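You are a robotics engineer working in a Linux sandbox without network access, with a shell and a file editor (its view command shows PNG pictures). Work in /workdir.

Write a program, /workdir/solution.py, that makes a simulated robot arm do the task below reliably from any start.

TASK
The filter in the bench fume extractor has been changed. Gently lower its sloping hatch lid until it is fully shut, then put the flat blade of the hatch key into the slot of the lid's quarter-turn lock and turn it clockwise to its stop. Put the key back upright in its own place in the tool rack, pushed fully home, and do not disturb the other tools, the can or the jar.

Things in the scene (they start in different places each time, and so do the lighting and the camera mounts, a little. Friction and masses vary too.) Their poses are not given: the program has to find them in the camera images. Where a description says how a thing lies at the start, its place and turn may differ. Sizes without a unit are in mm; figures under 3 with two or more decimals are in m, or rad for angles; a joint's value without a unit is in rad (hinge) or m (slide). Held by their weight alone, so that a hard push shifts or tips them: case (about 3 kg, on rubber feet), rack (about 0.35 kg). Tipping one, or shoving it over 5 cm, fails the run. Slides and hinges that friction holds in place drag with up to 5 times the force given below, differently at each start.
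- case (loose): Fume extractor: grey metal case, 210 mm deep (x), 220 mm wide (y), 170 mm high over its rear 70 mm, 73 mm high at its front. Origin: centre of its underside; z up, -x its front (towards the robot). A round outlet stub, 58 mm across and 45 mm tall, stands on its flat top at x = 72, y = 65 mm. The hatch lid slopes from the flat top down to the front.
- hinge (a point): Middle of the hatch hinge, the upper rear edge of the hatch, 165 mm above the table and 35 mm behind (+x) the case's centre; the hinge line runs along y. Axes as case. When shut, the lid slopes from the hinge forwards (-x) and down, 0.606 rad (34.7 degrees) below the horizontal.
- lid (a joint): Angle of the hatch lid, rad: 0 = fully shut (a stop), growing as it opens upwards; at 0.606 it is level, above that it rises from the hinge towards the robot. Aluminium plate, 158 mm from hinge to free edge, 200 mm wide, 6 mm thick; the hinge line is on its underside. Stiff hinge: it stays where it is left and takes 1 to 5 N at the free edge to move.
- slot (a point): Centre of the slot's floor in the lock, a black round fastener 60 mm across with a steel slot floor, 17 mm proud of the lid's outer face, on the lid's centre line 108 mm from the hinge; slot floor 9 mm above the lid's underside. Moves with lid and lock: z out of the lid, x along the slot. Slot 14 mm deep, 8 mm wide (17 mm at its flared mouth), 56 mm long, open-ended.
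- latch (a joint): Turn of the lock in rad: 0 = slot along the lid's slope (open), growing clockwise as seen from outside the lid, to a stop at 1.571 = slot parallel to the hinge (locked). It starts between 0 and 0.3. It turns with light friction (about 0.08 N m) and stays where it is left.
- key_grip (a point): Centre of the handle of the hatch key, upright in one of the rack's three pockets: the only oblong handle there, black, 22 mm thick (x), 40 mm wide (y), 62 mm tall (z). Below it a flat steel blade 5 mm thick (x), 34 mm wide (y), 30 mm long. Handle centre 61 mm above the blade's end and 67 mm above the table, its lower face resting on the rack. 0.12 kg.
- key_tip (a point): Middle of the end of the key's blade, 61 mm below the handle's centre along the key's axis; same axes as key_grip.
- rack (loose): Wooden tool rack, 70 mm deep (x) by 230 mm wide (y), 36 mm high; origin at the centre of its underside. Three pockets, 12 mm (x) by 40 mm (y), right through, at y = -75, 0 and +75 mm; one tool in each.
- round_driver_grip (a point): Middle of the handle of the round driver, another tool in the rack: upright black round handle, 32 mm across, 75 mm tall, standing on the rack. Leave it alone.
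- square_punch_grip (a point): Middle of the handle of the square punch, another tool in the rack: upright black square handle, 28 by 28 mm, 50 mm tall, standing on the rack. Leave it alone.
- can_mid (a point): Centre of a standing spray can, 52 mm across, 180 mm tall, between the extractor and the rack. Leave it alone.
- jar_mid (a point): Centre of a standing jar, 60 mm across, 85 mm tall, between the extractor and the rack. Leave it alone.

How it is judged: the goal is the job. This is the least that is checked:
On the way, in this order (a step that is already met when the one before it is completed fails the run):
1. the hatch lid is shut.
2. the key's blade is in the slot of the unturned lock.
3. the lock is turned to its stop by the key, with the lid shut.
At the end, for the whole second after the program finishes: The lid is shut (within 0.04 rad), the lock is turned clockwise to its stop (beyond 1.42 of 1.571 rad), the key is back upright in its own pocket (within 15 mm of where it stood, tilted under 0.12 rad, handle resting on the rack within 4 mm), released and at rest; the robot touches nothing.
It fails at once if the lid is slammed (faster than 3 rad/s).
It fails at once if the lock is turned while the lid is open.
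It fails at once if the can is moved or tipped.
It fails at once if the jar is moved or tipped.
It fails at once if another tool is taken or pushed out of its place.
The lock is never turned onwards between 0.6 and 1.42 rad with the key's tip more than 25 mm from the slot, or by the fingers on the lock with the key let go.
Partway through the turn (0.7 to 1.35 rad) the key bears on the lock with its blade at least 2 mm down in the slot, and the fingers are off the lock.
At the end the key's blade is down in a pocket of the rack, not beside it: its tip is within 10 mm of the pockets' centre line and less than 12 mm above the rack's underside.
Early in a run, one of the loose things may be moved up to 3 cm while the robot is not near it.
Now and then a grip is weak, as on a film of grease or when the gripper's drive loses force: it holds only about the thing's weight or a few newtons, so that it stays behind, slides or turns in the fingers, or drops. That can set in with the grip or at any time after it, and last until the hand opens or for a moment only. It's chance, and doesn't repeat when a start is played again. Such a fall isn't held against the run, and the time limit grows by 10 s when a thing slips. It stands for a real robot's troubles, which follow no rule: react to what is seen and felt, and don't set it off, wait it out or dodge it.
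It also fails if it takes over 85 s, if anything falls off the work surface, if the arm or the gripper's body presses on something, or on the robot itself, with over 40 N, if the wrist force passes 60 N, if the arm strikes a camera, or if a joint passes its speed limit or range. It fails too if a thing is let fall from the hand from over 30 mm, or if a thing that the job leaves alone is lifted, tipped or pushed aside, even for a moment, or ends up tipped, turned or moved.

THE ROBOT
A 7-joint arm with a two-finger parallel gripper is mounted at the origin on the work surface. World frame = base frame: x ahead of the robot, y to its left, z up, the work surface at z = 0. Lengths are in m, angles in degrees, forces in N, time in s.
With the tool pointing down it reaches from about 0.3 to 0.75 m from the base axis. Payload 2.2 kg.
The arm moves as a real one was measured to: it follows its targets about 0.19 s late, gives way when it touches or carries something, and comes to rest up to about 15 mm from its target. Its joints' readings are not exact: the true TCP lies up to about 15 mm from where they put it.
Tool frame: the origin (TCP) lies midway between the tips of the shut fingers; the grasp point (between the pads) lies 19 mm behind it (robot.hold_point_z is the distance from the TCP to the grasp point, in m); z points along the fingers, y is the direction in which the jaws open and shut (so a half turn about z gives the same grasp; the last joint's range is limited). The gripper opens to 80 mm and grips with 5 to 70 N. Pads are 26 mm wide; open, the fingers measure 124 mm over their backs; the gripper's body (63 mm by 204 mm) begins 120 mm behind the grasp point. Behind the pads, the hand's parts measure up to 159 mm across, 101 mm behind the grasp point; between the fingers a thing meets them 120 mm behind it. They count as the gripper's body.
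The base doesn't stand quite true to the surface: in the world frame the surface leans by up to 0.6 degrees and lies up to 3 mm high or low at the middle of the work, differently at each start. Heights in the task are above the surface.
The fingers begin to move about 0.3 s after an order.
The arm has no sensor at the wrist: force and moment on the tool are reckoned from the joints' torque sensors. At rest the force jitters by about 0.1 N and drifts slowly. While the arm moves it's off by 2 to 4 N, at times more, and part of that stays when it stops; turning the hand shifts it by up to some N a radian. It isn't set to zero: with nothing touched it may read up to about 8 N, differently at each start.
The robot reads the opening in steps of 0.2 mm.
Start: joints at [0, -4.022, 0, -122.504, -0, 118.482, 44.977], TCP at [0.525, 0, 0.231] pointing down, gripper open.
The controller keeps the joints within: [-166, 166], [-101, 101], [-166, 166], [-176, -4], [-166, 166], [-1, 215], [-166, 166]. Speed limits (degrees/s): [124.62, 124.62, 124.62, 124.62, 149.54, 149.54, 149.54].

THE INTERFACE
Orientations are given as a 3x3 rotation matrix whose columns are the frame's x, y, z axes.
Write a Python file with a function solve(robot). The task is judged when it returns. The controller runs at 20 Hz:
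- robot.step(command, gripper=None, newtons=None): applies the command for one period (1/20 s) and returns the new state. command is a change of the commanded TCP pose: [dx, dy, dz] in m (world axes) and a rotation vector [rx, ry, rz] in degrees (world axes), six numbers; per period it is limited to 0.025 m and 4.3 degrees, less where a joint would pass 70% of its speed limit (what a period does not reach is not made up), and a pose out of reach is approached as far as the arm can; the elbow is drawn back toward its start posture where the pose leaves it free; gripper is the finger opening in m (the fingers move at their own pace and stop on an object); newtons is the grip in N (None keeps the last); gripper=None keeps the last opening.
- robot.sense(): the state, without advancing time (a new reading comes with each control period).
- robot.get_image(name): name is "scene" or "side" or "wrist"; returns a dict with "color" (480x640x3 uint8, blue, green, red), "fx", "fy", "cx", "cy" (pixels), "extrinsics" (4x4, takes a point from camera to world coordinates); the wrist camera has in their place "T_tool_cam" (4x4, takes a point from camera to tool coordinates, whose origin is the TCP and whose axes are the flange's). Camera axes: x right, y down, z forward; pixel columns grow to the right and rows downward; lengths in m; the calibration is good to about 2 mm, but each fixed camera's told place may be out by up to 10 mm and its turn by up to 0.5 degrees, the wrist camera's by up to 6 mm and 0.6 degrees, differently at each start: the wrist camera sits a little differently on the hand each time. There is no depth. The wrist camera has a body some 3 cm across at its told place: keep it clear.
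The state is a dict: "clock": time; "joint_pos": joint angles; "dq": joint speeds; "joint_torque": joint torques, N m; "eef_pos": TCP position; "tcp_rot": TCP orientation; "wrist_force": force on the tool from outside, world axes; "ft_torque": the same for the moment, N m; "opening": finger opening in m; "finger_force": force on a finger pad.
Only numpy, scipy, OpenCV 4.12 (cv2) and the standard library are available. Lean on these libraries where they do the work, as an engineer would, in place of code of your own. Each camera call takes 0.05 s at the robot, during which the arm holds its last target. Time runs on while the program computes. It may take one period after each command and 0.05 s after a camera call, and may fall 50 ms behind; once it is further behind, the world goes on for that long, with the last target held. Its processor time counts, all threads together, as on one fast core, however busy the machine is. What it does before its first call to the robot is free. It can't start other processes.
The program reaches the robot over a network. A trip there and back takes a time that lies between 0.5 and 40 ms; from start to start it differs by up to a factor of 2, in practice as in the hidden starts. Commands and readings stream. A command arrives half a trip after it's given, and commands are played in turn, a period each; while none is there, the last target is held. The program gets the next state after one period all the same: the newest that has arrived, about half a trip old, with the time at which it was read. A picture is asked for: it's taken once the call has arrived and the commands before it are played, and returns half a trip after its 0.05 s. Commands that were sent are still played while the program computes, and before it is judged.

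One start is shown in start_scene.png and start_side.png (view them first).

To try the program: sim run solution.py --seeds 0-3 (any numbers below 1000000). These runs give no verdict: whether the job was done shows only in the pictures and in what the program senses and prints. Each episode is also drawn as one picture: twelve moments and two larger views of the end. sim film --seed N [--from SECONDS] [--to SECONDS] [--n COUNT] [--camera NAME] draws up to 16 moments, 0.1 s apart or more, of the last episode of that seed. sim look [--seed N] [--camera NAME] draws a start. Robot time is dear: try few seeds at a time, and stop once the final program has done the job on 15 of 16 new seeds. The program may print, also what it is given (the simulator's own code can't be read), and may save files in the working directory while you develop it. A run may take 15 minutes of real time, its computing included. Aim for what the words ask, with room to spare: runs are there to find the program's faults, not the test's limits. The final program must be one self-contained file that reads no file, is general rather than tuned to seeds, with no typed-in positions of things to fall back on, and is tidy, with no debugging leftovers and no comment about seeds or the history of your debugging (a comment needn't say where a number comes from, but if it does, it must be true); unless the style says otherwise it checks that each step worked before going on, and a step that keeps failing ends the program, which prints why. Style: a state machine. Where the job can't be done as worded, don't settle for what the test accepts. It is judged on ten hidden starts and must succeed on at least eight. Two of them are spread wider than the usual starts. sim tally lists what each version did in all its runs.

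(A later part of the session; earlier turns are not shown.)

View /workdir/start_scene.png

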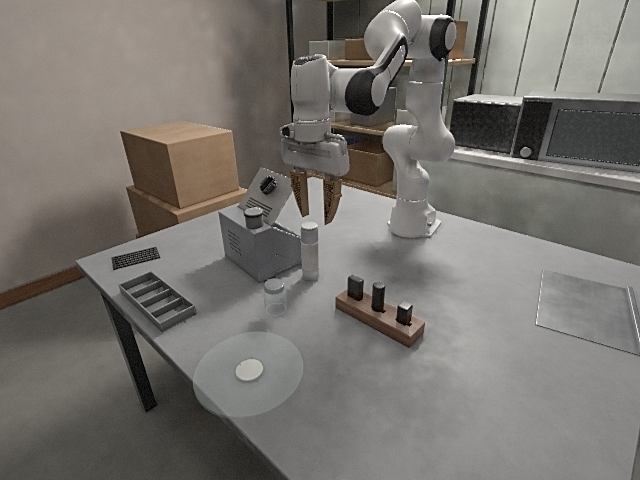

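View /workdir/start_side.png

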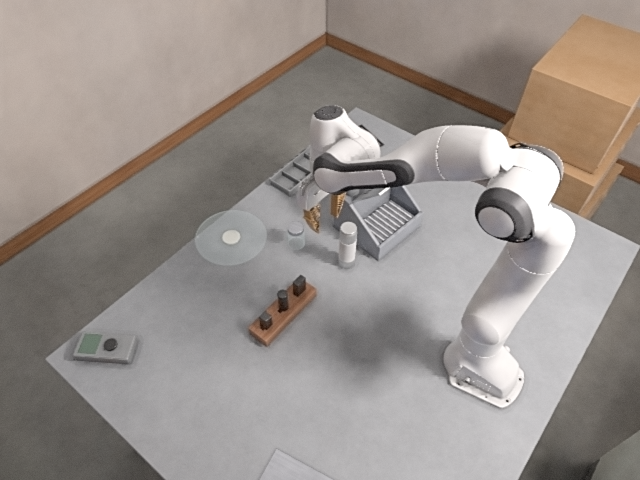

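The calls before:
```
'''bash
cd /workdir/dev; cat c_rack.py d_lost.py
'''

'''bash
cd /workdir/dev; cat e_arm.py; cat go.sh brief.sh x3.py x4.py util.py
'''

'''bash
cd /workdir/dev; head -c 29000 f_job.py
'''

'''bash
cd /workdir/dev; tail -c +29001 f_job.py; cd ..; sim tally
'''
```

```text
from b_scene import *  #DEV


# ---------------------------------------------------------------- the rack and its tools

POCKETS = np.array([-75, 0, 75]) * MM
RACK_TOP = 36 * MM
KEY_LENGTH = 61 * MM          # from the handle's centre to the blade's end
KEY_SEATED = 67 * MM          # height of the handle's centre in the rack


def rack_model(eye):
    """The rack's outline as seen from an eye given in the rack's frame, and its pockets."""
    part = Part(5)
    corners = centred(69.4, 229.4, 0)
    for a, b in zip(corners, np.roll(corners, -1, 0)):
        middle = (a + b) / 2
        z = 0 if (eye / MM - middle) @ middle > 0 else 36
        part.line([a + (0, 0, z), b + (0, 0, z)], WARM_LEFT, spacing=norm(b - a) / 40)
    for y in POCKETS:
        part.line(centred(12, 40, 36) + (0, y / MM, 0), DARK_LEFT, closed=True, spacing=2)
    return part


# Tools, in frames that are 31 mm above their handles' lower faces, with the thickness along x.
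KEY = Part(3).prism(centred(21.4, 39.2, -30.5), centred(21.4, 39.2, 30.5))
BLADE = Part(3).prism(centred(5, 34, -61), centred(5, 34, -30.5))
DRIVER = Part(3).line(circle(16, 44), closed=True).solid(np.vstack([circle(16, z, n=12) for z in (-31, 44)]))
PUNCH = Part(3).prism(centred(28, 28, -31), centred(28, 28, 19))


def seat(rack, pocket):
    """The frame of a tool that stands in the middle of a pocket."""
    return rack @ shift(0, pocket, KEY_SEATED)


def spot_rack(view):
    """Rough pose of the rack: the wood-coloured patch of its size on the table."""
    b, g, r = cv2.split(view.bgr)
    wood = ((r > 1.22 * g) & (r > 1.35 * b) & (r > 30) & (view.free > 0)).astype(np.uint8)
    count, labels = cv2.connectedComponents(cv2.morphologyEx(wood, cv2.MORPH_CLOSE, np.ones((7, 7))))
    best = None
    for label in 1 + np.argsort(-np.bincount(labels.ravel(), minlength=count)[1:])[:5]:
        pixels = np.argwhere(labels == label)[:, ::-1]
        points = view.on_plane(pixels, 0.8 * RACK_TOP)[:, :2].astype(np.float32)
        centre, size, angle = cv2.minAreaRect(points)
        misfit = abs(max(size) - 0.235) + 2 * abs(min(size) - 0.075)
        if 0.25 < norm(centre) < 0.9 and misfit < 0.13 and (best is None or misfit < best[0]):
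            yaw = (angle + (90 if size[0] > size[1] else 0) + 90) % 180 - 90
            best = misfit, np.r_[centre, 0, 0, 0, yaw * DEG]
    if best is None:
        raise StepFailed("the rack is not in sight")
    return best[1]


def best_fit(place, starts, sigma, view, reaches):
    """fit_edges() from several starts; the one that the view confirms best."""
    return max((fit_edges(place, start, sigma, [view], reaches) for start in starts), key=lambda f: f[1])


def fit_rack(p, view, tools):
    """Refine the rack's pose. `tools` names the part in each pocket, None where it is empty."""
    outline = rack_model(apply(inv(standing(p)), view.eye))
    screens = [(tool.as_screen(), y) for tool, y in zip(tools, POCKETS) if tool]

    def place(p):
        T = standing(p)
        return [(outline, T)] + [(screen, seat(T, y)) for screen, y in screens]

    return fit_edges(place, p * (1, 1, 1, 0, 0, 1), [10 * MM] * 3 + [0.7 * DEG] * 2 + [3 * DEG],
                     [view], (20, 10, 4, 2))


def fit_seated(tool, rack, pocket, view, thorough=False):
    """Pose of a tool within the play of its pocket, and how well the view confirms it.

    The tool may seem to lean, as the hand's true tilt is a degree or two off its readings.
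    """
    def place(q):
        return [(tool, rack @ shift(0, pocket, RACK_TOP) @ pose(q[:3], q[3:]) @ shift(z=KEY_SEATED - RACK_TOP))]

    leans = np.array((0, -2, 2, -4, 4) if thorough else (0,)) * DEG
    q, support = best_fit(place, [(0, 0, 0, lean, 0, 0) for lean in leans],
                          [1.5 * MM, 1.5 * MM, 0.7 * MM, 2 * DEG, 1 * DEG, 2 * DEG], view, (6, 3, 2))
    return place(q)[0][1], support


def identify_tools(view, rack):
    """The order of the three tools whose outlines best match the dark shapes on the rack."""
    scores = {}
    for tool, y in itertools.product((KEY, DRIVER, PUNCH), POCKETS):
        scores[tool, y] = fit_seated(tool, rack, y, view)[1]
    ranked = sorted(((sum(scores[pair] for pair in zip(order, POCKETS)), order)
                     for order in itertools.permutations((KEY, DRIVER, PUNCH))), key=lambda r: -r[0])
    best = ranked[0]
    rival = next(r for r in ranked if r[1].index(KEY) != best[1].index(KEY))
    return list(best[1]), best[0] - rival[0]


def held(grasp):
    """The key's pose in the tool frame from its grasp: x and z of its centre, and its swing."""
    return pose((grasp[0], 0, grasp[1]), (0, grasp[2], 0)) @ inv(turn(z=np.pi / 2) @ FLIP)


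class HeldKey:
    """Scores grasps against a wrist view.

    Between flat pads the key can only slide and swing in the tool's x-z plane, and all its
    edges that cross that plane show as level lines in the strip between the fingers.
    """

    def __init__(self, view):
        self.view = view
        rows = np.arange(view.grey.shape[0], dtype=np.float32)
        line = view.project(apply(view.tool, [(0.02, 0, 0.03), (-0.02, 0, -0.05)]))
        middle = np.polyval(np.polyfit(line[:, 1], line[:, 0], 1), rows)
        columns = (middle[:, None] + np.arange(-11, 12)).astype(np.float32)
        grey, warmth = (cv2.remap(m, columns, np.tile(rows[:, None], 23), cv2.INTER_LINEAR)
                        for m in (view.grey, view.warmth))
        level = ndimage.uniform_filter1d(grey.mean(1), 7) + 20
        rise, warming = (np.gradient(m, axis=0) * 2 / level[:, None] for m in (grey, warmth))

        def strength(grey_step, colour_step):
            return np.log1p((grey_step ** 2 + (0.6 * colour_step) ** 2) / 0.05 ** 2) / 4

        wide, wide_colour = np.median(rise, 1), np.median(warming, 1)
        self.edge = strength(wide, wide_colour)
        self.darkening = self.edge * np.where(wide < 0, 1, 0.4)
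        self.brightening = self.edge * np.where(wide > 0, 1, 0.4)
        self.tip = strength(rise[:, 9:14].mean(1) - wide, warming[:, 9:14].mean(1) - wide_colour)

    def shared_with(self, other):
        """Keep only the edges that another view has too: those that travel with the hand."""
        for name in ("edge", "darkening", "brightening", "tip"):
            setattr(self, name, np.minimum(getattr(self, name), getattr(other, name)))
        return self

    def score(self, x, z, swing):
        camera = inv(self.view.T) @ self.view.tool
        c, s = np.cos(swing), np.sin(swing)

        def row(a, b):
            px, pz = x + (c * a + s * b) * MM, z + (c * b - s * a) * MM
            down, depth = (camera[i, 0] * px + camera[i, 2] * pz + camera[i, 3] for i in (1, 2))
            return self.view.K[1, 1] * down / depth + self.view.K[1, 2]

        def at(profile, rows):
            return np.interp(rows, np.arange(len(profile)), profile)

        def clutter(first, last):
            total = np.cumsum((self.edge - 0.25).clip(0))
            return at(total, np.maximum(last - 5, first + 11)) - at(total, first + 11)

        near, far = row(19.8, -29.3), row(-18.7, -30)
        near_foot, far_foot, tip = row(19.6, 30.3), row(-19.6, 30.3), row(17, 61)
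        return (at(self.darkening, near) + at(self.brightening, far)
                + at(self.edge, near_foot) * (near_foot < near - 4)
                + at(self.edge, far_foot) * (far_foot > far + 4)
                + 0.7 * at(self.tip, tip) * (tip < np.minimum(near, near_foot) - 2.5)
                - 0.25 * (clutter(near, far) + clutter(near_foot, near)))


def best_grasp(sights, grasp, spread, steps=(49, 9, 29)):
    """The grasp within `spread` of the given one that best fits the HeldKey sights, and its score."""
    grid = np.meshgrid(*(np.linspace(-1, 1, n) for n in steps), indexing="ij", sparse=True)
    grasps = [g + s * u for g, s, u in zip(grasp, spread, grid)]
    score = sum(sight.score(*grasps) for sight in sights) / len(sights)
    index = np.unravel_index((score - 0.3 * sum(u ** 2 for u in grid)).argmax(), score.shape)
    return np.array([g.ravel()[i] for g, i in zip(grasps, index)]), score[index]


def slip_seen(sight, grasp, leeway):
    """The grasp that explains the sight clearly better than any within `leeway` of this one."""
    _, staying = best_grasp([sight], grasp, leeway, (13, 5, 19))
    near = best_grasp([sight], grasp, (10 * MM, 12 * MM, 12 * DEG), (41, 17, 33))
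    far = best_grasp([sight], (0, -3 * MM, 0), (22 * MM, 35 * MM, 50 * DEG), (67, 36, 67))
    found, score = near if near[1] > far[1] - 0.35 else (far[0], far[1] - 0.35)
    slip_seen.last = staying, found / (MM, MM, DEG), score  #DEV
    return found if score > staying + 0.65 else None
from c_rack import *  #DEV


# ---------------------------------------------------------------- a dropped key

# The key's frame when it lies on its broad or its narrow side with the blade towards +x.
ON_BROAD_SIDE = shift(z=11 * MM) @ turn(y=-np.pi / 2)
ON_NARROW_SIDE = shift(z=20 * MM) @ turn(y=-np.pi / 2) @ turn(z=np.pi / 2)


def whole_key(T):
    return [(KEY, T), (BLADE, T)]


def search_lying(view, surfaces):
    """The dark shape that looks most like a lying key: its footing, its side and the support.

    `surfaces` lists frames with the half sizes of what the key could lie on, uppermost first.
    The footing is the frame on that surface under the handle's centre, x towards the blade.
    """
    dark, maps = darkness(view), view.edge_maps(3)
    dark = cv2.blur(dark, (15, 15))
    peaks = np.argwhere((dark == cv2.dilate(dark, np.ones((31, 31)))) & (dark > 0.08))
    nudges = np.array(list(itertools.product(np.arange(-18, 19, 3), np.arange(-12, 13, 3), (0,)))) * MM
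    guesses = []
    for row, column in peaks[np.argsort(-dark[tuple(peaks.T)])[:5]]:
        ray = view.T[:3, :3] @ inv(view.K) @ (column, row, 1)
        for surface, half in surfaces:
            eye, down = apply(inv(surface), view.eye), ray @ surface[:3, :3]
            spot = (eye + down * (15 * MM - eye[2]) / down[2])[:2]
            if down[2] < 0 and (np.abs(spot) < half).all():
                break
        else:
            continue
        for side, yaw in itertools.product((ON_BROAD_SIDE, ON_NARROW_SIDE), np.arange(0, 360, 10) * DEG):
            footing = surface @ pose((*spot, 0), (0, 0, yaw))
            index, _, normals, _ = visible_edges(view, whole_key(footing @ side))
            if len(index) > 40:
                points = edge_points(whole_key(footing @ side))[index[::2]]
                score = view.support(maps, view.project(points + (nudges @ footing[:3, :3].T)[:, None]), normals[::2])
                guesses.append((score.max(), footing @ pose(nudges[score.argmax()]), side))
    guesses.sort(key=lambda g: -g[0])
    return max((fit_lying(view, footing, side) for _, footing, side in guesses[:5]),
               key=lambda f: f[2], default=(None, None, 0.0))


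def fit_lying(view, footing, side, offsets=((0, 0),)):
    def place(q):
        return whole_key(footing @ pose(q[:3], q[3:]) @ side)

    q, support = best_fit(place, [(x, y, 0, 0, 0, 0) for x, y in offsets],
                          [5 * MM] * 3 + [1.5 * DEG] * 2 + [6 * DEG], view, (6, 3, 2))
    return footing @ pose(q[:3], (0, 0, q[5])), side, support


def spot_round_top(views, radius, height, taken):
    """Where wrist views best agree on a round top of this size (mm), away from the `taken` boxes."""
    places = np.stack(np.meshgrid(np.arange(0.28, 0.82, 0.004), np.arange(-0.3, 0.3, 0.004), 0.0), -1)[:, :, 0]
    top = Part(100).line(circle(radius, height + 5, n=16), closed=True)
    score = 0
    for view in views:
        _, normals = view.normals(top.points + view.eye * (1, 1, 0), top.tangents)
        seen = view.support(view.edge_maps(3), view.project(places[:, :, None] + top.points), normals)
        score = score + cv2.blur(cv2.dilate(seen.clip(0) ** 2, np.ones((4, 4))), (3, 3))
    score[gaps_to(places.reshape(-1, 3), taken).reshape(score.shape) < radius * MM] = 0
    return places[np.unravel_index(score.argmax(), score.shape)]


def gaps_to(points, boxes):
    """Each point's distance from the nearest box; a box is (frame of its underside, size in mm)."""
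    halves = [(frame, np.array(size) * MM / 2) for frame, size in boxes]
    return np.min([norm((np.abs(apply(inv(frame), points) - (0, 0, half[2])) - half).clip(0), axis=1)
                   for frame, half in halves], 0)


# Balls (x, y, z, radius in mm, tool frame) that cover the hand above the fingertips.
HAND = np.array([(0, y, z, r) for ys, z, r in (((-34, 34), -45, 15), ((-42, 42), -85, 20), ((-52, 0, 52), -125, 25),
                                               ((-72, -24, 24, 72), -170, 36), ((0,), -245, 55), ((0,), -320, 70))
                 for y in ys] + [(72, 0, -187, 25)]) * MM


def clearance(T, boxes):
    """Least gap between the hand at T and the boxes."""
    return (gaps_to(apply(T, HAND[:, :3]), boxes) - HAND[:, 3]).min()
```

```text
from d_lost import *  #DEV


# ---------------------------------------------------------------- the arm

PERIOD = 0.05
LAGS = (3, 4, 5)              # periods by which the arm trails its target
SPEED, SPIN = 0.38, 68 * DEG  # cruising speeds in free space
SAFE_HEIGHT = 0.29            # of the TCP: a held key clears the can and the shut extractor
ALL_AXES, NO_AXES = np.eye(6), np.zeros((6, 6))


def across(axis):
    """Projection on all motions but the translation along an axis."""
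    P = np.eye(6)
    P[:3, :3] -= np.outer(axis, axis)
    return P


def azimuth(point):
    return np.arctan2(point[1], point[0])


def lean_of(T):
    """The rotation vector that tips a tool pointing straight down to point like T."""
    axis = np.cross((0, 0, -1), T[:3, 2])
    return axis / (norm(axis) + 1e-9) * np.arccos(np.clip(-T[2, 2], -1, 1))


def wrist_twist(T):
    """The tool's heading against the arm's own, with the gap where the last joint's range ends."""
    upright = turn(*-lean_of(T)) @ T
    return wrapped(heading(upright) - azimuth(T[:3, 3]) - 45 * DEG) + 45 * DEG


def elbow_room(T):
    """Least distance from shoulder to wrist joint at tool pose T; the elbow's stop is at 0.20 m."""
    to_shoulder = apply(inv(T), (0, 0, 0.333))
    return np.hypot(norm(to_shoulder[:2]) - 0.088, to_shoulder[2] + 0.312)


def easing(T, pivot, room=0.23, limit=35 * DEG):
    """The least outward tilt about the pivot, as a world motion, that gives the elbow room at T."""
    axis = np.array([-np.sin(azimuth(pivot)), np.cos(azimuth(pivot)), 0])
    for angle in np.arange(0, limit + 1e-6, DEG):
        tilt = pose(pivot, angle * axis) @ pose(-pivot)
        if elbow_room(tilt @ T) >= room:
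            break
    return tilt


def eased(T):
    return easing(T, T[:3, 3]) @ T


def within_reach(T):
    """T, drawn towards the base as far as needed to keep the arm short of full stretch."""
    while elbow_room(T) > 0.69:
        T = moved(T, np.r_[-5 * MM * T[:2, 3] / norm(T[:2, 3]), 0])
    return T


def progress(duration, ramp=0.35):
    """Shares of a move, one per period, with eased ends; `duration` is its time at full speed."""
    n = max(1, int(np.ceil(duration / PERIOD)))
    rate = np.convolve(np.ones(n), np.hanning(int(ramp / PERIOD) + 2)[1:-1])
    return np.cumsum(rate) / rate.sum()


class Arm:
    """Leads the TCP along wanted poses, trimming out what the arm sags or falls short."""

    def __init__(self, robot):
        self.robot = robot
        self.state = robot.sense()
        self.wanted = [self.tool] * (max(LAGS) + 3)
        self.loads = [self.load_now()] * 3
        self.mount = None

    @property
    def tool(self):
        T = pose(self.state["eef_pos"])
        T[:3, :3] = self.state["tcp_rot"]
        return T

    @property
    def target(self):
        return self.wanted[-1]

    def load_now(self):
        return np.r_[self.state["wrist_force"], self.state["ft_torque"]]

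    @property
    def load(self):
        """Force and moment on the tool, lightly smoothed."""
        return np.mean(self.loads[-3:], 0)

    def step(self, T, trim=ALL_AXES, **grip):
        """One period towards T. `trim` projects on the axes along which errors are corrected."""
        error = trim @ np.mean([difference(self.wanted[-1 - lag], self.tool) for lag in LAGS], 0)
        travel = difference(T, self.wanted[0])
        speed = (norm(travel[:3]) + 0.15 * norm(travel[3:])) / (len(self.wanted) * PERIOD)
        gain = 0.03 + 0.13 / (1 + (speed / 0.06) ** 2)
        command = difference(T, self.target) + gain * error
        self.state = self.robot.step(np.r_[command[:3], command[3:] / DEG], **grip)
        self.wanted = self.wanted[1:] + [T]
        self.loads = self.loads[-9:] + [self.load_now()]

    def hold(self, seconds, trim=ALL_AXES, **grip):
        for _ in range(max(1, round(seconds / PERIOD))):
            self.step(self.target, trim, **grip)

    def follow(self, path, duration, stop=None, trim=ALL_AXES, **grip):
        """Run along path(0..1). Returns True if stop() cut the move short."""
        for u in progress(duration):
            self.step(path(u), trim, **grip)
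            if stop and stop():
                return True
        return False

    def move(self, *goals, speed=SPEED, spin=SPIN, **options):
        """Run through the goals in straight lines, rounding the corners."""
        starts = (self.target,) + goals[:-1]
        legs = [difference(b, a) for a, b in zip(starts, goals)]
        times = np.array([max(norm(d[:3]) / speed, norm(d[3:]) / spin, 1e-3) for d in legs])
        shares = [progress(t) for t in times]
        begins = np.r_[0, np.cumsum(np.ceil(times / PERIOD))].astype(int)
        stop, T0 = options.pop("stop", None), self.target
        for k in range(begins[-2] + len(shares[-1])):
            T = T0
            for leg, share, begin in zip(legs, shares, begins):
                if k >= begin:
                    T = displaced(T, leg * share[min(k - begin, len(share) - 1)])
            self.step(T, **options)
            if stop and stop():
                return True
        return False

    def travel(self, *goals, height=SAFE_HEIGHT, **options):
        """Go up, across and down to the goals, turning the wrist the way its range allows."""
        here, there = self.target, goals[0]
        middle = (here[:3, 3] + there[:3, 3]) / 2
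        twist = (wrist_twist(here) + wrist_twist(there)) / 2
        lean = (lean_of(here) + lean_of(there)) / 2
        via = pose((*middle[:2], max(height, middle[2])), lean) @ turn(z=twist + azimuth(middle)) @ FLIP
        if norm(difference(there, here)[:2]) < 0.06 and abs(wrist_twist(here) - twist) < 0.5:
            return self.move(*goals, **options)
        ends = []
        for T in (here, there):
            rise = max(height - T[2, 3], 0)
            share = 0 if T[2, 3] < 0.16 else min(0.5, rise / (rise + norm(difference(via, T)[:2])))
            ends.append(displaced(T, np.r_[0, 0, rise, share * difference(via, T)[3:]]))
        return self.move(eased(ends[0]), eased(via), eased(ends[1]), *goals, **options)

    def settle(self, tolerance=1 * MM, patience=1.5):
        """Wait until the arm is at rest within the tolerance of its target."""
        for _ in range(round(patience / PERIOD)):
            before = self.tool
            self.step(self.target)
            off, drift = difference(self.target, self.tool), difference(self.tool, before)
            if (norm(off[:3]) + 0.1 * norm(off[3:]) < 1.5 * tolerance
                    and norm(drift[:3]) + 0.2 * norm(drift[3:]) < 0.5 * MM):
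                return

    def look(self, name="wrist"):
        image = self.robot.get_image(name)
        self.state = self.robot.sense()
        if name != "wrist":
            return View(image, image["extrinsics"])
        view = View(image, self.tool @ self.mount, self.tool)
        mask_hand(view, self.state["opening"])
        return view
#!/bin/bash
# go.sh program prefix seeds...
cd /workdir; p=$1; t=$2; shift; shift
for s in "$@"; do sim run $p --seeds $s | grep -v '^1 run'; mv dev/data/run_* dev/data/${t}_$s.pkl; done
grep -v -E "s  (survey|find_case|close_lid|check_lid|find_key|grasp_key|aim_key|insert_key|turn_lock|check_lock|return_key|check_rack)$" | grep -v -E "drawn|printed:" | sed 's/np.float64//g; s/array//g; s/np.float32//g' | cut -c1-190
import sys; sys.path.insert(0,'/workdir/dev')
from f_job import *
from rec import Rec
np.set_printoptions(precision=4,suppress=True,linewidth=200)
def solve(robot):
    r=Rec(robot); j=Job(r); r.arm=j.arm; note=j.note
    def n(t):
        if ' ' not in t: r.tag=t
        note(t)
    j.note=n
    try: j.run()
    finally: r.save()
# staged faults: the harness interferes with the gripper, the job only sees the effects
import sys; sys.path.insert(0,'/workdir/dev')
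from f_job import *
from rec import Rec
np.set_printoptions(precision=4,suppress=True,linewidth=200)
class Faulty(Rec):
    def __init__(s,r,plan):
        super().__init__(r); s.plan=plan; s.t0=None; s.done=False; s.n=0
    def step(s,c,**k):
        tag,delay,kind,dur=s.plan; now=s.r.sense()['clock']
        if s.t0 is None and s.tag==tag: s.t0=now+delay
        if s.t0 is not None and now>=s.t0 and not s.done:
            s.n+=1
            if s.n>dur or k.get('gripper',0)>0.03: s.done=True; k={'gripper':0,'newtons':60,**k}
            elif kind=='open': k={'gripper':0.027}
            else: k={'gripper':0,'newtons':5}
        return super().step(c,**k)
def solve(robot):
    r=Faulty(robot,eval(open('/workdir/dev/plan.txt').read())); j=Job(r); r.arm=j.arm; note=j.note
    def n(t):
        if ' ' not in t: r.tag=t
        note(t)
    j.note=n
    try: j.run()
    finally: r.save()
import pickle,glob,numpy as np,cv2,time
np.set_printoptions(precision=4,suppress=True,linewidth=170)
SEEDS=[0,1,2,3,4,6,7,9,12,14,15,16]
def load(s): return pickle.load(open(f'/workdir/dev/data/s_{s}.pkl','rb'))[1]
def tool(s):
    T=np.eye(4);T[:3,:3]=s['tcp_rot'];T[:3,3]=s['eef_pos'];return T
def draw(S,view,placed,z=2,crop=None,img=None):
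    im=cv2.resize(view.bgr.astype(np.uint8) if img is None else img,None,fx=z,fy=z,interpolation=cv2.INTER_CUBIC)
    _,px,n,k=S.visible_edges(view,placed)
    for p,kk in zip(px,k): cv2.circle(im,tuple(np.rint(((p+.5)*z-.5)*16).astype(int).tolist()),14,[(0,255,0),(0,255,255),(0,0,255),(255,255,0)][kk],-1,cv2.LINE_AA,4)
    if crop:
        c=(px.min(0)+px.max(0))/2*z if len(px) else np.array([320,240])*z
        im=cv2.getRectSubPix(im,crop,tuple(np.rint(c).tolist()))
    return im
def sheet(r,n,name='/workdir/m.png'):
    r=list(r)
    while len(r)%n: r.append(np.zeros_like(r[0]))
    cv2.imwrite(name,np.vstack([np.hstack(r[i:i+n]) for i in range(0,len(r),n)]))
def views(S,shots):
    mount=S.calibrate_mount(next(im for n,im,st in shots if n=='wrist')); out=[]
    for n,im,st in shots:
        if n=='wrist':
            v=S.View(im,tool(st)@mount,tool(st)); S.mask_hand(v,st['opening'])
        else: v=S.View(im,im['extrinsics'])
        v.state=st; v.raw=im['color']; out.append(v)
    return out,mount
def run(n): return pickle.load(open(f'/workdir/dev/data/{n}.pkl','rb'))
```

```text
from e_arm import *  #DEV


# ---------------------------------------------------------------- the job

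GRIP_FORCE = 60
GRIP_RISE = 6 * MM            # of the grasp point above the handle's centre: the hand clears the can
FINGER_ROOM = 30 * MM         # opening beyond the handle's size on the way to and from it
MAX_SLANT = 16 * DEG          # of the key in the slot
PICK_SLANT = 45 * DEG         # of the fingers on a lying key that is to be stood up
ATTEMPTS = 4


class KeyLost(StepFailed):
    """The key is no longer between the fingers."""


class Job:
    """The state machine: each state is a method that does one step, checks it and names the next.

    survey > find_case > close_lid > check_lid > find_key > grasp_key > aim_key > insert_key >
    turn_lock > check_lock > return_key > check_rack. A key that keeps slipping is put back and
    gripped anew. A lost key leads to seek_key, and from there to grasp_key if it is in its pocket,
    to take_from_slot, or to pick_up_key (> lay_key > pick_up_key) > return_key.
    """

    def __init__(self, robot):
        self.robot = robot
        self.arm = Arm(robot)
        self.failures = {}
        self.overviews = []   # wrist views from high up
        self.case = None      # numbers for place_case()
        self.slot = None      # frame of the slot's floor with the lid shut and the lock unturned
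        self.latch = None     # the lock's turn
        self.locked = False
        self.blade = None     # heading of the key's frame against the slot: a quarter turn either way
        self.slant = None     # world motion that slants the key in the slot
        self.depth = None     # height above the slot's floor at which the blade stopped
        self.rack = None      # numbers for standing()
        self.tools = None     # the part in each pocket
        self.pocket = None    # y of the key's pocket
        self.hold = None      # the key's pose in the tool frame
        self.width = None     # of the handle between the fingers
        self.grasp = None     # numbers for held(); None for a key that was picked up lying
        self.grasp_prior = None
        self.sights = []      # of the held key since it last moved in the hand
        self.slips = 0        # seen since the fingers closed
        self.lying = None     # footing and side of a dropped key
        self.obstacles = None

    def run(self):
        retry_from = {
            self.close_lid: self.find_case, self.check_lid: self.find_case,
            self.insert_key: self.aim_key, self.check_rack: self.seek_key,
            self.take_from_slot: self.seek_key, self.pick_up_key: self.seek_key,
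        }
        state = self.survey
        while state:
            self.note(state.__name__)
            try:
                state = state()
            except StepFailed as why:
                self.note(f"{state.__name__} failed: {why}")
                self.failures[state] = self.failures.get(state, 0) + 1
                if self.failures[state] >= ATTEMPTS:
                    self.note(f"giving up: {state.__name__} keeps failing ({why})")
                    return
                state = self.seek_key if isinstance(why, KeyLost) else retry_from.get(state, state)
        self.note("done: lid shut, lock turned, key back in its pocket")

    def note(self, text):
        print(f"{self.arm.state['clock']:5.1f} s  {text}")

    def attempt(self, state):
        """How often this state has failed so far."""
        return self.failures.get(state, 0)

    # -- the lid

    def survey(self):
        """Calibrate the wrist camera, then see from above on which side the rack stands."""
        arm = self.arm
        lookout = pose((0.46 + 0.07 * (0, 1, -1, 2)[self.attempt(self.survey)], 0, 0.45)) @ FLIP
        arm.move(moved(arm.target, (0, 0, max(0.32 - arm.target[2, 3], 0))), lookout)
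        arm.hold(0.25)
        arm.mount = calibrate_mount(self.robot.get_image("wrist"))
        self.overviews.append(arm.look())
        self.rack = spot_rack(self.overviews[-1])
        return self.find_case

    def find_case(self):
        """Look at the side away from the rack, then once more from right above the extractor."""
        arm = self.arm
        if self.case is None:
            reach = 0.49 + 0.06 * (0, -1, 1, 0)[self.attempt(self.find_case)]
            arm.travel(pose((reach, -0.25 * np.sign(self.rack[1]), 0.47), (0, -7 * DEG, 0)) @ FLIP, gripper=0.08)
            arm.hold(0.25)
            self.overviews.append(arm.look())
            self.case, _ = search_case(self.overviews[-1], [arm.look("scene"), arm.look("side")])
        lookout = standing(self.case * (1, 1, 0, 0, 0, 1, 0)) @ pose((-0.1, 0, 0.41), (0, -5 * DEG, 0)) @ FLIP
        arm.travel(within_reach(lookout), height=0.4, gripper=0)
        arm.settle(6 * MM)
        self.case, support = search_case(arm.look(), [arm.look("scene")])
        self.note(f"case {self.case} {support:.2f}")  #DEV
        if support < 0.55:
            if support < 0.35:
                self.case = None
            raise StepFailed("the extractor does not match the picture")
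        return self.close_lid

    def close_lid(self):
        """Lead the lid down its arc with the shut fingertips, beside the lock, until it bears."""
        arm, case = self.arm, standing(self.case)
        beside = -66 * MM * np.sign(case[:3, 1] @ case[:3, 3])
        normal = lid_frame(case, 0)[:3, 2]
        lean = np.interp(norm(case[:2, 3]), (0.45, 0.65), (0, 14 * DEG))  # far off, it adds reach

        def touching(angle):
            rake = angle - SLOPE + lean
            corner = 13 * MM * abs(np.sin(rake))
            return lid_frame(case, angle) @ shift(-128 * MM, beside, 6 * MM + corner) @ turn(y=-rake) @ FLIP

        def pressing(newtons):
            before = arm.load
            return lambda: norm((arm.load - before)[:3]) > newtons

        first, slow, last = self.case[6] + 0.22, 0.22, -0.3
        start = touching(first)
        arm.move(within_reach(moved(start, (0, 0, 0.38 - start[2, 3]))), start, speed=0.3)
        bears = (arm.follow(lambda u: touching(first + u * (slow - first)), (first - slow) / 0.65, pressing(18))
                 or arm.follow(lambda u: touching(slow + u * (last - slow)), (slow - last) / 0.22,
                               pressing(9), across(normal)))
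        self.slot = lid_frame(case, 0) @ SLOT
        self.contact = arm.tool  #DEV
        lookout = self.slot @ shift(-0.015, 0, 0.12) @ turn(y=15 * DEG) @ FLIP
        arm.move(moved(arm.tool, (0, 0, 0.05)), easing(lookout, self.slot[:3, 3]) @ lookout)
        if not bears:
            raise StepFailed("the lid's stop was not felt")
        return self.check_lid

    def check_lid(self):
        """See that the lid is shut, and how the slot lies."""
        self.arm.settle(6 * MM)
        view = self.arm.look()
        self.slot = fit_shut_lid(view, self.slot, 40 * MM)
        opening = SLOPE - np.arcsin(self.slot[2, 0])
        if opening > 0.05:
            raise StepFailed(f"the lid is still open by {opening:.2f} rad")
        self.latch = lock_angle(view, self.slot)
        self.note(f"lid {opening:.3f} latch {self.latch:.3f} contact {apply(inv(self.slot), self.contact[:3, 3])}")  #DEV
        return self.find_key

    # -- taking the key

    def look_at_rack(self, view, with_key):
        """Refine the rack's pose from a close view."""
        tools = [None if tool is KEY and not with_key else tool for tool in self.tools]
        rack, support = fit_rack(self.rack, view, tools)
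        self.note(f"rack {rack} {support:.2f}")  #DEV
        if support < 0.5:
            rack, support = fit_rack(spot_rack(view), view, tools)
        if support < 0.5:
            raise StepFailed("the rack does not match the picture")
        self.rack = rack
        return standing(rack)

    def over_rack(self):
        """The tool's orientation in the rack's frame: jaws across the handle's thickness."""
        grip = turn(z=np.pi / 2) @ FLIP
        return grip if wrist_twist(standing(self.rack) @ grip) < 175 * DEG else HALF_TURN @ grip

    def find_key(self):
        """Look down on the rack and tell the key from the other tools."""
        arm = self.arm
        aside = 0.02 * self.attempt(self.find_key)
        arm.travel(standing(self.rack) @ shift(z=0.24) @ self.over_rack() @ shift(aside - 0.045), gripper=0.08)
        arm.settle(6 * MM)
        view = arm.look()
        self.overviews.append(view)
        self.rack, support = fit_rack(spot_rack(view), view, [PUNCH] * 3)
        self.tools, margin = identify_tools(view, standing(self.rack))
        self.note(f"key in {self.tools.index(KEY)} margin {margin:.2f} rack {support:.2f}")  #DEV
        if support < 0.5 or margin < 0.1:
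            raise StepFailed("the key cannot be told from the other tools")
        self.pocket = POCKETS[self.tools.index(KEY)]
        return self.grasp_key

    def grasp_key(self):
        """Grip the handle across its thickness and draw the key out of its pocket."""
        arm = self.arm
        grip = shift(z=GRIP_RISE - self.robot.hold_point_z) @ self.over_rack()
        hover = seat(standing(self.rack), self.pocket) @ shift(z=0.065) @ grip
        arm.travel(hover, height=0.21, gripper=0.07)
        arm.settle(3 * MM)
        view = arm.look()
        rack = self.look_at_rack(view, with_key=True)
        _, support = fit_seated(KEY, rack, self.pocket, view, thorough=True)
        self.note(f"key {support:.2f}")  #DEV
        if support < 0.5:
            raise KeyLost("the key is not standing in its pocket")
        self.take_upright(seat(rack, self.pocket), grip)
        gripped = arm.target
        arm.move(moved(gripped, (0, 0, 0.04)), speed=0.06)
        self.see_key()
        if self.slips:
            self.feel_down(gripped, rack[:3, 2])
            self.let_go()
            raise StepFailed("the key did not come along")
        return self.aim_key

    def take_upright(self, key, grip):
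        """Lower the fingers over the handle of a key at this pose, centre them on it and grip."""
        arm = self.arm
        self.width = 22 * MM
        arm.move(key @ grip, speed=0.09, gripper=self.width + FINGER_ROOM)
        arm.settle(3 * MM)
        x, _, z = apply(inv(arm.tool), key[:3, 3])
        spread = np.array([12 * MM, 2 * MM, 6 * DEG])
        (x, _, _), _ = best_grasp([HeldKey(arm.look())], (x, z, 0), spread)
        key = pose(apply(arm.tool, (x, 0, z)))
        arm.move(arm.target @ shift(x), speed=0.1)
        self.close_fingers()
        self.grasp_prior = np.array([*apply(inv(arm.tool), key[:3, 3])[::2], 0]), spread * (0.7, 1, 1)
        self.sights = [HeldKey(arm.look())]
        self.grasp, _ = best_grasp(self.sights, *self.grasp_prior)
        self.hold = held(self.grasp)
        self.note(f"grasp {x / MM:.1f} {self.grasp_prior[0] / MM} {self.grasp / (MM, MM, DEG)}")  #DEV

    # -- handling the key

    def close_fingers(self):
        self.arm.hold(0.7, gripper=0, newtons=GRIP_FORCE)
        self.slips = 0
        if abs(self.arm.state["opening"] - self.width) > 5 * MM or self.grip_weak():
            self.let_go()
            raise StepFailed("the fingers have no firm grip on the handle")

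    def let_go(self):
        """Open the fingers and draw them back along their own axis."""
        self.arm.hold(0.5, NO_AXES, gripper=self.width + FINGER_ROOM)
        self.arm.move(self.arm.target @ shift(z=-0.07), speed=0.18)

    def key_gone(self):
        return self.arm.state["opening"] < 12 * MM

    def grip_weak(self):
        return self.arm.state["finger_force"] < GRIP_FORCE / 2

    def carry(self, goal):
        if self.key_gone() or self.arm.travel(goal, stop=self.key_gone):
            raise KeyLost("the key has left the fingers")
        self.arm.settle(5 * MM)

    def see_key(self, free_to_move=True):
        """A wrist view with the key masked out, after checking how the key lies in the hand."""
        if self.key_gone():
            raise KeyLost("the key has left the fingers")
        view = self.arm.look()
        if self.grasp is not None:
            view = self.follow_grasp(view, free_to_move)
        for part, T in whole_key(view.tool @ self.hold):
            mask_part(view, part, T)
        return view

    def follow_grasp(self, view, free_to_move):
        """Refine the grasp by the view, or start it anew after a slip. Returns the latest view."""
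        arm, sight = self.arm, HeldKey(view)
        leeway = (1 * MM, 1.5 * MM, 1 * DEG) if len(self.sights) > 1 else (3 * MM, 2 * MM, 6 * DEG)
        slip = slip_seen(sight, self.grasp, leeway)
        if slip is not None and free_to_move:  # make sure, against another background
            arm.move(arm.target @ shift(z=-18 * MM), speed=0.1)
            arm.settle(5 * MM)
            if self.key_gone():
                raise KeyLost("the key has left the fingers")
            view = arm.look()
            sight = HeldKey(view).shared_with(sight)
            slip = slip_seen(sight, self.grasp, leeway)
        if slip is not None:
            self.note("the key has slipped in the fingers")
            self.grasp_prior = slip, np.array([4 * MM, 5 * MM, 4 * DEG])
            self.sights, self.slips = [], self.slips + 1
        self.sights.append(sight)
        self.grasp, _ = best_grasp(self.sights, *self.grasp_prior)
        self.hold = held(self.grasp)
        self.note(f"held {self.grasp / (MM, MM, DEG)} {slip_seen.last[0]:.2f} {slip_seen.last[1].round(1)} {slip_seen.last[2]:.2f} {arm.state['opening']} {arm.state['finger_force']:.0f}")  #DEV
        return view

    def feel_down(self, goal, axis, beyond=6 * MM):
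        """Creep to the goal, and a little beyond, until something pushes back along the axis."""
        arm = self.arm
        before = np.mean(arm.loads[-5:], 0)

        def pushed_back():
            return (arm.load - before)[:3] @ axis > 6

        def overrun():
            return difference(goal, arm.tool)[:3] @ axis > beyond

        arm.move(moved(goal, -(beyond + 20 * MM) * axis), speed=0.028, trim=across(axis),
                 stop=lambda: pushed_back() or overrun() or self.key_gone())
        return pushed_back()

    # -- the lock

    def blade_height(self, key):
        """Height above the slot's floor of the lowest corner of the blade of a key at this pose."""
        return apply(inv(self.slot) @ key, centred(5, 34, -61) * MM)[:, 2].min()

    def in_slot(self, height, latch=None):
        """Tool pose with the blade in line with the slot, at a height above its floor."""
        latch = self.latch if latch is None else latch
        key = self.slant @ self.slot @ turn(z=self.blade - latch) @ shift(z=KEY_LENGTH)
        return moved(key, (height - self.blade_height(key)) * self.slot[:3, 2]) @ inv(self.hold)

    def plan_turn(self):
        """Choose the way round that leaves the wrist room to turn, and the slant the elbow needs.

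        Close to the base the elbow cannot fold enough to hold the key square to the lid, and
        the slot's play lets the key slant outwards instead.
        """
        self.slant, strain = np.eye(4), {}
        for blade in (np.pi / 2, -np.pi / 2):
            self.blade = blade
            strain[blade] = abs(wrist_twist(self.in_slot(0, (self.latch + LOCK_STOP) / 2)) - 45 * DEG)
        self.blade = min(strain, key=strain.get)
        self.slant = easing(self.in_slot(40 * MM), apply(self.slot, (0, 0, 4 * MM)), 0.215, MAX_SLANT)
        self.note(f"slant {norm(difference(self.slant, np.eye(4))[3:]) / DEG:.0f} room {elbow_room(self.in_slot(0.04)):.3f}")  #DEV

    def aim_key(self):
        """Bring the blade just above the slot."""
        self.plan_turn()
        self.carry(self.in_slot(55 * MM))
        self.slot = fit_shut_lid(self.see_key(), self.slot, 25 * MM)
        if self.grip_weak() or self.slips > 1:
            return self.return_key
        self.arm.move(self.in_slot(26 * MM), speed=0.07)
        self.arm.settle(2.5 * MM)
        self.slot = fit_shut_lid(self.see_key(), self.slot)
        self.note(f"q {self.arm.state['joint_pos']}")  #DEV
        return self.insert_key

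    def insert_key(self):
        """Lower the blade until it meets the slot's floor."""
        arm = self.arm
        arm.move(self.in_slot(22 * MM), speed=0.05)
        touched = self.feel_down(self.in_slot(0), self.slot[:3, 2])
        self.depth = self.blade_height(arm.tool @ self.hold)
        self.note(f"insert {touched} {self.depth:.4f} {apply(inv(self.slot) @ arm.tool @ self.hold, (0, 0, -0.057))}")  #DEV
        if self.depth > 7 * MM or self.key_gone():
            arm.move(self.in_slot(55 * MM), speed=0.08)
            raise StepFailed("the blade did not enter the slot")
        arm.move(self.in_slot(self.depth + 1.5 * MM), speed=0.1)
        return self.turn_lock

    def turn_lock(self):
        """Turn clockwise, slowly at the end, until the stop is felt; then draw the blade out."""
        arm, axis, height = self.arm, self.slot[:3, 2], self.depth + 1.5 * MM
        first, slow, last = self.latch, LOCK_STOP + 2 * DEG, LOCK_STOP + 18 * DEG

        def resisting(moment):
            before = arm.load
            return lambda: ((arm.load - before)[3:] @ axis > moment or norm((arm.load - before)[:3]) > 25
                            or arm.state["joint_pos"][6] > 163 or abs(arm.state["opening"] - 20 * MM) > 4 * MM)

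        if not arm.follow(lambda u: self.in_slot(height, first + u * (slow - first)),
                          (slow - first) / (40 * DEG), resisting(1.4)):
            arm.follow(lambda u: self.in_slot(height, slow + u * (last - slow)),
                       (last - slow) / (11 * DEG), resisting(0.4))
        reached = wrapped(self.blade - heading(inv(self.slot) @ arm.tool @ self.hold) - 1) + 1
        self.note(f"turned {reached:.3f} {arm.state['joint_pos']}")  #DEV
        self.slips += arm.state["opening"] > 24 * MM  # the key has prised the fingers apart
        self.latch = min(reached - 5 * DEG, LOCK_STOP)
        arm.move(self.in_slot(height), spin=30 * DEG)
        arm.move(self.in_slot(22 * MM), speed=0.06)
        return self.check_lock

    def check_lock(self):
        """Stand off a little to see that the lock is at its stop."""
        arm, aside = self.arm, 0.04 + 0.01 * self.attempt(self.check_lock)
        arm.move(self.in_slot(45 * MM), eased(self.in_slot(60 * MM) @ shift(-aside)), speed=0.2)
        arm.settle(7 * MM)
        view = self.see_key()
        self.slot = fit_shut_lid(view, self.slot, 20 * MM)
        self.latch = lock_angle(view, self.slot)
        self.note(f"latch {self.latch:.3f}")  #DEV
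        self.locked = self.latch > LOCK_STOP - 0.06
        if self.locked:
            return self.return_key
        self.failures[self.turn_lock] = self.attempt(self.turn_lock) + 1
        if self.attempt(self.turn_lock) >= ATTEMPTS:
            raise StepFailed("the lock does not turn to its stop")
        return self.aim_key

    # -- putting the key back

    def return_key(self):
        """Find the empty pocket again, push the key home and let go."""
        arm = self.arm
        if self.grasp is None:
            facing = max((np.eye(4), HALF_TURN), key=lambda f: self.ease_of(
                seat(standing(self.rack), self.pocket) @ f @ inv(self.hold)))
        else:
            facing = self.over_rack() @ held((0, 0, 0))
        grope = 3.5 * MM * (0, 1, -1, 2)[self.attempt(self.return_key)] * (self.slips > 0 or self.grasp is None)

        def in_pocket(height):
            key = seat(standing(self.rack), self.pocket) @ shift(z=height) @ facing
            return moved(key @ inv(self.hold), grope * np.cross(key[:3, 2], (key @ inv(self.hold))[:3, 1]))

        self.carry(in_pocket(0.07))
        self.look_at_rack(self.see_key(), with_key=False)
        arm.move(in_pocket(0.043), speed=0.06)
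        arm.settle(2.5 * MM)
        rack = self.look_at_rack(self.see_key(), with_key=False)
        arm.move(in_pocket(0.036), speed=0.025)
        arm.settle(1.2 * MM, 1.0)
        if not self.feel_down(in_pocket(0), rack[:3, 2]):
            self.see_key(free_to_move=False)
        short = difference(arm.tool, in_pocket(0))[2]
        self.note(f"seat {difference(arm.tool, in_pocket(0))}")  #DEV
        if short > 15 * MM:
            arm.move(in_pocket(0.06), speed=0.1)
            raise StepFailed("the blade did not enter the pocket")
        arm.move(in_pocket(short), speed=0.15, gripper=self.width + FINGER_ROOM)
        self.let_go()
        return self.check_rack if self.locked else self.grasp_key

    def check_rack(self):
        """See that the key stands in its pocket."""
        self.arm.settle(6 * MM)
        view = self.arm.look()
        rack = self.look_at_rack(view, with_key=True)
        key, support = fit_seated(KEY, rack, self.pocket, view, thorough=True)
        self.note(f"seated {support:.2f} {difference(key, seat(rack, self.pocket))}")  #DEV
        if support < 0.5:
            raise StepFailed("the key is not standing in its pocket")
        return None

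    # -- a lost key

    def seek_key(self):
        """Look for the key in the slot, in its pocket, and lying where it may have fallen."""
        arm = self.arm
        lost_at = arm.tool[:3, 3]
        at_lock = self.slant is not None and norm(lost_at - self.slot[:3, 3]) < 0.14
        arm.move(eased(arm.target @ shift(z=-0.03)), speed=0.2, gripper=0.08)
        if at_lock:
            arm.settle(5 * MM)
            if self.key_in_slot(arm.look()) is not None:
                return self.take_from_slot
        case = self.slot @ inv(SLOT) @ inv(lid_frame(np.eye(4), 0))
        rack, below_lid = standing(self.rack), apply(case, (-0.17, 0, 0))
        places = [below_lid if at_lock else lost_at, rack[:3, 3], below_lid, (rack[:3, 3] + case[:3, 3]) / 2]
        for place in places[self.attempt(self.seek_key):]:
            lookout = pose((*place[:2], 0.3), (0, 0, azimuth(place))) @ shift(-0.03) @ FLIP
            arm.travel(within_reach(eased(lookout)))
            arm.settle(7 * MM)
            view = arm.look()
            self.overviews.append(view)
            if norm(view.eye[:2] - rack[:2, 3]) < 0.2:
                self.rack, support = max((self.rack, 0.55), fit_rack(self.rack, view, self.tools), key=lambda f: f[1])
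                rack = standing(self.rack)
                if fit_seated(KEY, rack, self.pocket, view, thorough=True)[1] > 0.7:
                    return None if self.locked else self.grasp_key
            for tool, y in zip(self.tools, POCKETS):
                if tool is not KEY:
                    mask_part(view, PUNCH, seat(rack, y) @ shift(z=0.025 * (tool is DRIVER)))
            footing, side, support = search_lying(view, [
                (self.slot @ inv(SLOT) @ shift(-79 * MM, 0, 6 * MM), (79 * MM, 0.1)),
                (rack @ shift(z=RACK_TOP), (35 * MM, 115 * MM)), (shift(z=self.rack[2]), (0.9, 0.7))])
            self.note(f"lying {support:.2f} {None if footing is None else (footing[:3, 3], heading(footing), side is ON_BROAD_SIDE)}")  #DEV
            if support > 0.6:
                self.lying = footing, side
                self.map_obstacles(case, rack)
                return self.pick_up_key
        raise StepFailed("the key is nowhere to be seen")

    def key_in_slot(self, view):
        """The pose of a key that stands or leans in the slot, if the view shows one."""
        self.slot = fit_shut_lid(view, self.slot, 15 * MM)
        foot = self.slot @ turn(z=self.blade - self.latch) @ shift(z=4 * MM)

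        def place(q):
            return [(KEY, foot @ pose(q[:3], q[3:]) @ shift(z=KEY_LENGTH - 4 * MM))]

        starts = [(0, y * MM, 0, 0, lean * DEG, 0) for y in (-6, 0, 6) for lean in range(-20, 21, 5)]
        q, support = best_fit(place, starts, [1 * MM, 4 * MM, 1 * MM, 2 * DEG, 4 * DEG, 3 * DEG], view, (6, 3, 2))
        self.note(f"in slot {support:.2f} {q}")  #DEV
        return place(q)[0][1] if support > 0.6 else None

    def take_from_slot(self):
        """Grip the key where it stayed behind in the lock, and draw it out."""
        arm = self.arm
        key = self.key_in_slot(arm.look())
        if key is None:
            raise StepFailed("the key is no longer in the slot")
        grip = inv(held((0, GRIP_RISE - self.robot.hold_point_z, 0)))
        arm.move(key @ shift(z=0.06) @ grip, speed=0.15)
        self.take_upright(key, grip)
        arm.move(self.in_slot(2 * MM), speed=0.04, spin=25 * DEG)
        arm.move(self.in_slot(22 * MM), speed=0.06)
        return self.check_lock

    def map_obstacles(self, case, rack):
        """Boxes around everything the hand must keep clear of when it works low down."""
        boxes = [(case @ shift(0.07), (70, 220, 215)), (case, (70, 220, 165)), (case @ shift(-0.07), (70, 220, 125)),
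                 (rack, (70, 230, 36))]
        boxes += [(rack @ shift(y=y), (32, 32, 111 if tool is DRIVER else 86))
                  for tool, y in zip(self.tools, POCKETS) if tool is not KEY]
        for height in (180, 85):  # the can, then the jar; both have tops of about 52 mm
            place = pose(spot_round_top(self.overviews[-4:], 26, height, boxes))
            boxes.append((place, (66, 66, height + 5)))
            for view in self.overviews[-4:]:
                mask_part(view, Part(20).prism(circle(26, 0, n=8), circle(26, height, n=8)), place)
        self.note(f"can {boxes[-2][0][:2, 3]} jar {boxes[-1][0][:2, 3]}")  #DEV
        self.obstacles = boxes

    def ease_of(self, T):
        """The least margin, in m, by which tool pose T is clear of things and within the arm's range."""
        room, twist = elbow_room(T), abs(wrist_twist(T) - 45 * DEG)
        return min(clearance(T, self.obstacles), room - 0.21, 0.7 - room, 0.1 * (150 * DEG - twist))

    def lying_grips(self, footing, side, slant):
        """The two tool poses with the fingertips down on the surface astride a lying key's handle."""
        grip = footing @ shift(6 * MM * np.sin(2 * slant), 0, 13 * MM * np.sin(slant)) @ turn(y=-slant) @ FLIP
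        return grip @ HALF_TURN, grip

    def pick_up_key(self):
        """Grip the lying key: at a slant, to stand it up, if there is room, else from right above."""
        arm, (footing, side) = self.arm, self.lying
        self.width = (40 if side is ON_BROAD_SIDE else 22) * MM
        on_table = footing[2, 3] < self.rack[2] + 15 * MM
        for slant in (PICK_SLANT, 0) if on_table else (0,):
            ease = [min(self.ease_of(T), self.ease_of(T @ shift(z=-0.06)))
                    for T in self.lying_grips(footing, side, slant)]
            way = 0 if ease[0] > 20 * MM else int(np.argmax(ease))
            if ease[way] > 12 * MM:
                break
        self.note(f"pick slant {slant:.2f} way {way} ease {ease}")  #DEV
        if ease[way] < -5 * MM:
            raise StepFailed("the key lies where the hand has no room")
        arm.travel(self.lying_grips(footing, side, slant)[way] @ shift(z=-0.06), height=0.25,
                   gripper=self.width + FINGER_ROOM + 10 * MM)
        arm.settle(5 * MM)
        view = arm.look()
        footing = moved(footing, align(view, whole_key(footing @ side), 15 * MM) * (1, 1, 0.5))
        footing, _, support = fit_lying(view, footing, side)
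        self.note(f"close {support:.2f} {footing[:3, 3]} {heading(footing)}")  #DEV
        if support < 0.45:
            raise StepFailed("the lying key does not match the picture")
        grip, up = self.lying_grips(footing, side, slant)[way], footing[:3, 2]
        arm.move(moved(grip, 12 * MM * up), speed=0.1)
        self.feel_down(grip, up, 12 * MM)
        footing = moved(footing, up * (difference(arm.tool, grip)[:3] @ up))
        self.note(f"touch {difference(arm.tool, grip)}")  #DEV
        arm.move(moved(self.lying_grips(footing, side, slant)[way], 2 * MM * up), speed=0.1)
        self.close_fingers()
        self.grasp, self.hold = None, inv(arm.tool) @ footing @ side
        self.hold[1, 3] = 0
        arm.move(moved(arm.target, 0.03 * up), speed=0.1)
        return self.return_key if slant else self.lay_key

    def lay_key(self):
        """Lay the key down on a clear spot near the rack, where the fingers can take it at a slant."""
        arm, side, rack = self.arm, self.lying[1], standing(self.rack)
        spots = []
        for x, y, yaw in itertools.product(np.arange(0.34, 0.6, 0.04), np.arange(-0.42, 0.43, 0.06),
                                           np.arange(0, 360, 45) * DEG):
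            footing = pose((x, y, self.rack[2]), (0, 0, yaw))
            laying = footing @ side @ inv(self.hold)
            if gaps_to(footing[:3, 3][None], self.obstacles)[0] > 0.08 and self.ease_of(laying) > 25 * MM:
                grip = self.lying_grips(footing, side, PICK_SLANT)[0]
                if min(self.ease_of(grip), self.ease_of(grip @ shift(z=-0.06))) > 30 * MM:
                    turning = abs(wrist_twist(laying) - wrist_twist(arm.target)) + abs(wrist_twist(laying) - wrist_twist(grip))
```

```text
              turning += abs(wrist_twist(grip) - wrist_twist(rack @ FLIP))
                    way = norm(difference(laying, arm.target)[:2]) + norm(difference(laying, rack)[:2])
                    spots.append((way / SPEED + turning / SPIN, footing, laying))
        if not spots:
            raise StepFailed("there is no clear spot to lay the key on")
        _, footing, laying = min(spots, key=lambda s: s[0])
        self.note(f"lay at {footing[:3, 3]} {heading(footing)}")  #DEV
        self.carry(moved(laying, (0, 0, 0.022)))
        self.feel_down(laying, np.array([0, 0, 1.0]), 15 * MM)
        self.lying = moved(footing, difference(arm.tool, laying)[:3]), side
        arm.move(moved(laying, (0, 0, difference(arm.tool, laying)[2])), speed=0.15)
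        self.let_go()
        return self.pick_up_key


def solve(robot):
    Job(robot).run()
version 1, dev/survey.py: 2 runs, on seeds 0-1; peak wrist force 2 N, highest fall 0 mm, largest shift of a thing to be left alone 0 mm
version 2, dev/survey.py: 12 runs, on seeds 0-4,6-7,9,12,14-16; peak wrist force 2 N, highest fall 0 mm, largest shift of a thing to be left alone 0 mm
version 3, dev/x1.py: 1 runs, on seeds 9; peak wrist force 2 N, highest fall 0 mm, largest shift of a thing to be left alone 0 mm
version 4, dev/x2.py: 1 runs, on seeds 4; peak wrist force 19 N, highest fall 0 mm, largest shift of a thing to be left alone 646 mm
version 5, dev/x3.py: 20 runs, on seeds 0-4,6-7,9,12,14-16,20-23; peak wrist force 24 N, highest fall 5 mm, largest shift of a thing to be left alone 536 mm
version 6, dev/x4.py: 1 runs, on seeds 22; peak wrist force 14 N, highest fall 114 mm, largest shift of a thing to be left alone 394 mm
The program as it stands hasn't run.
```

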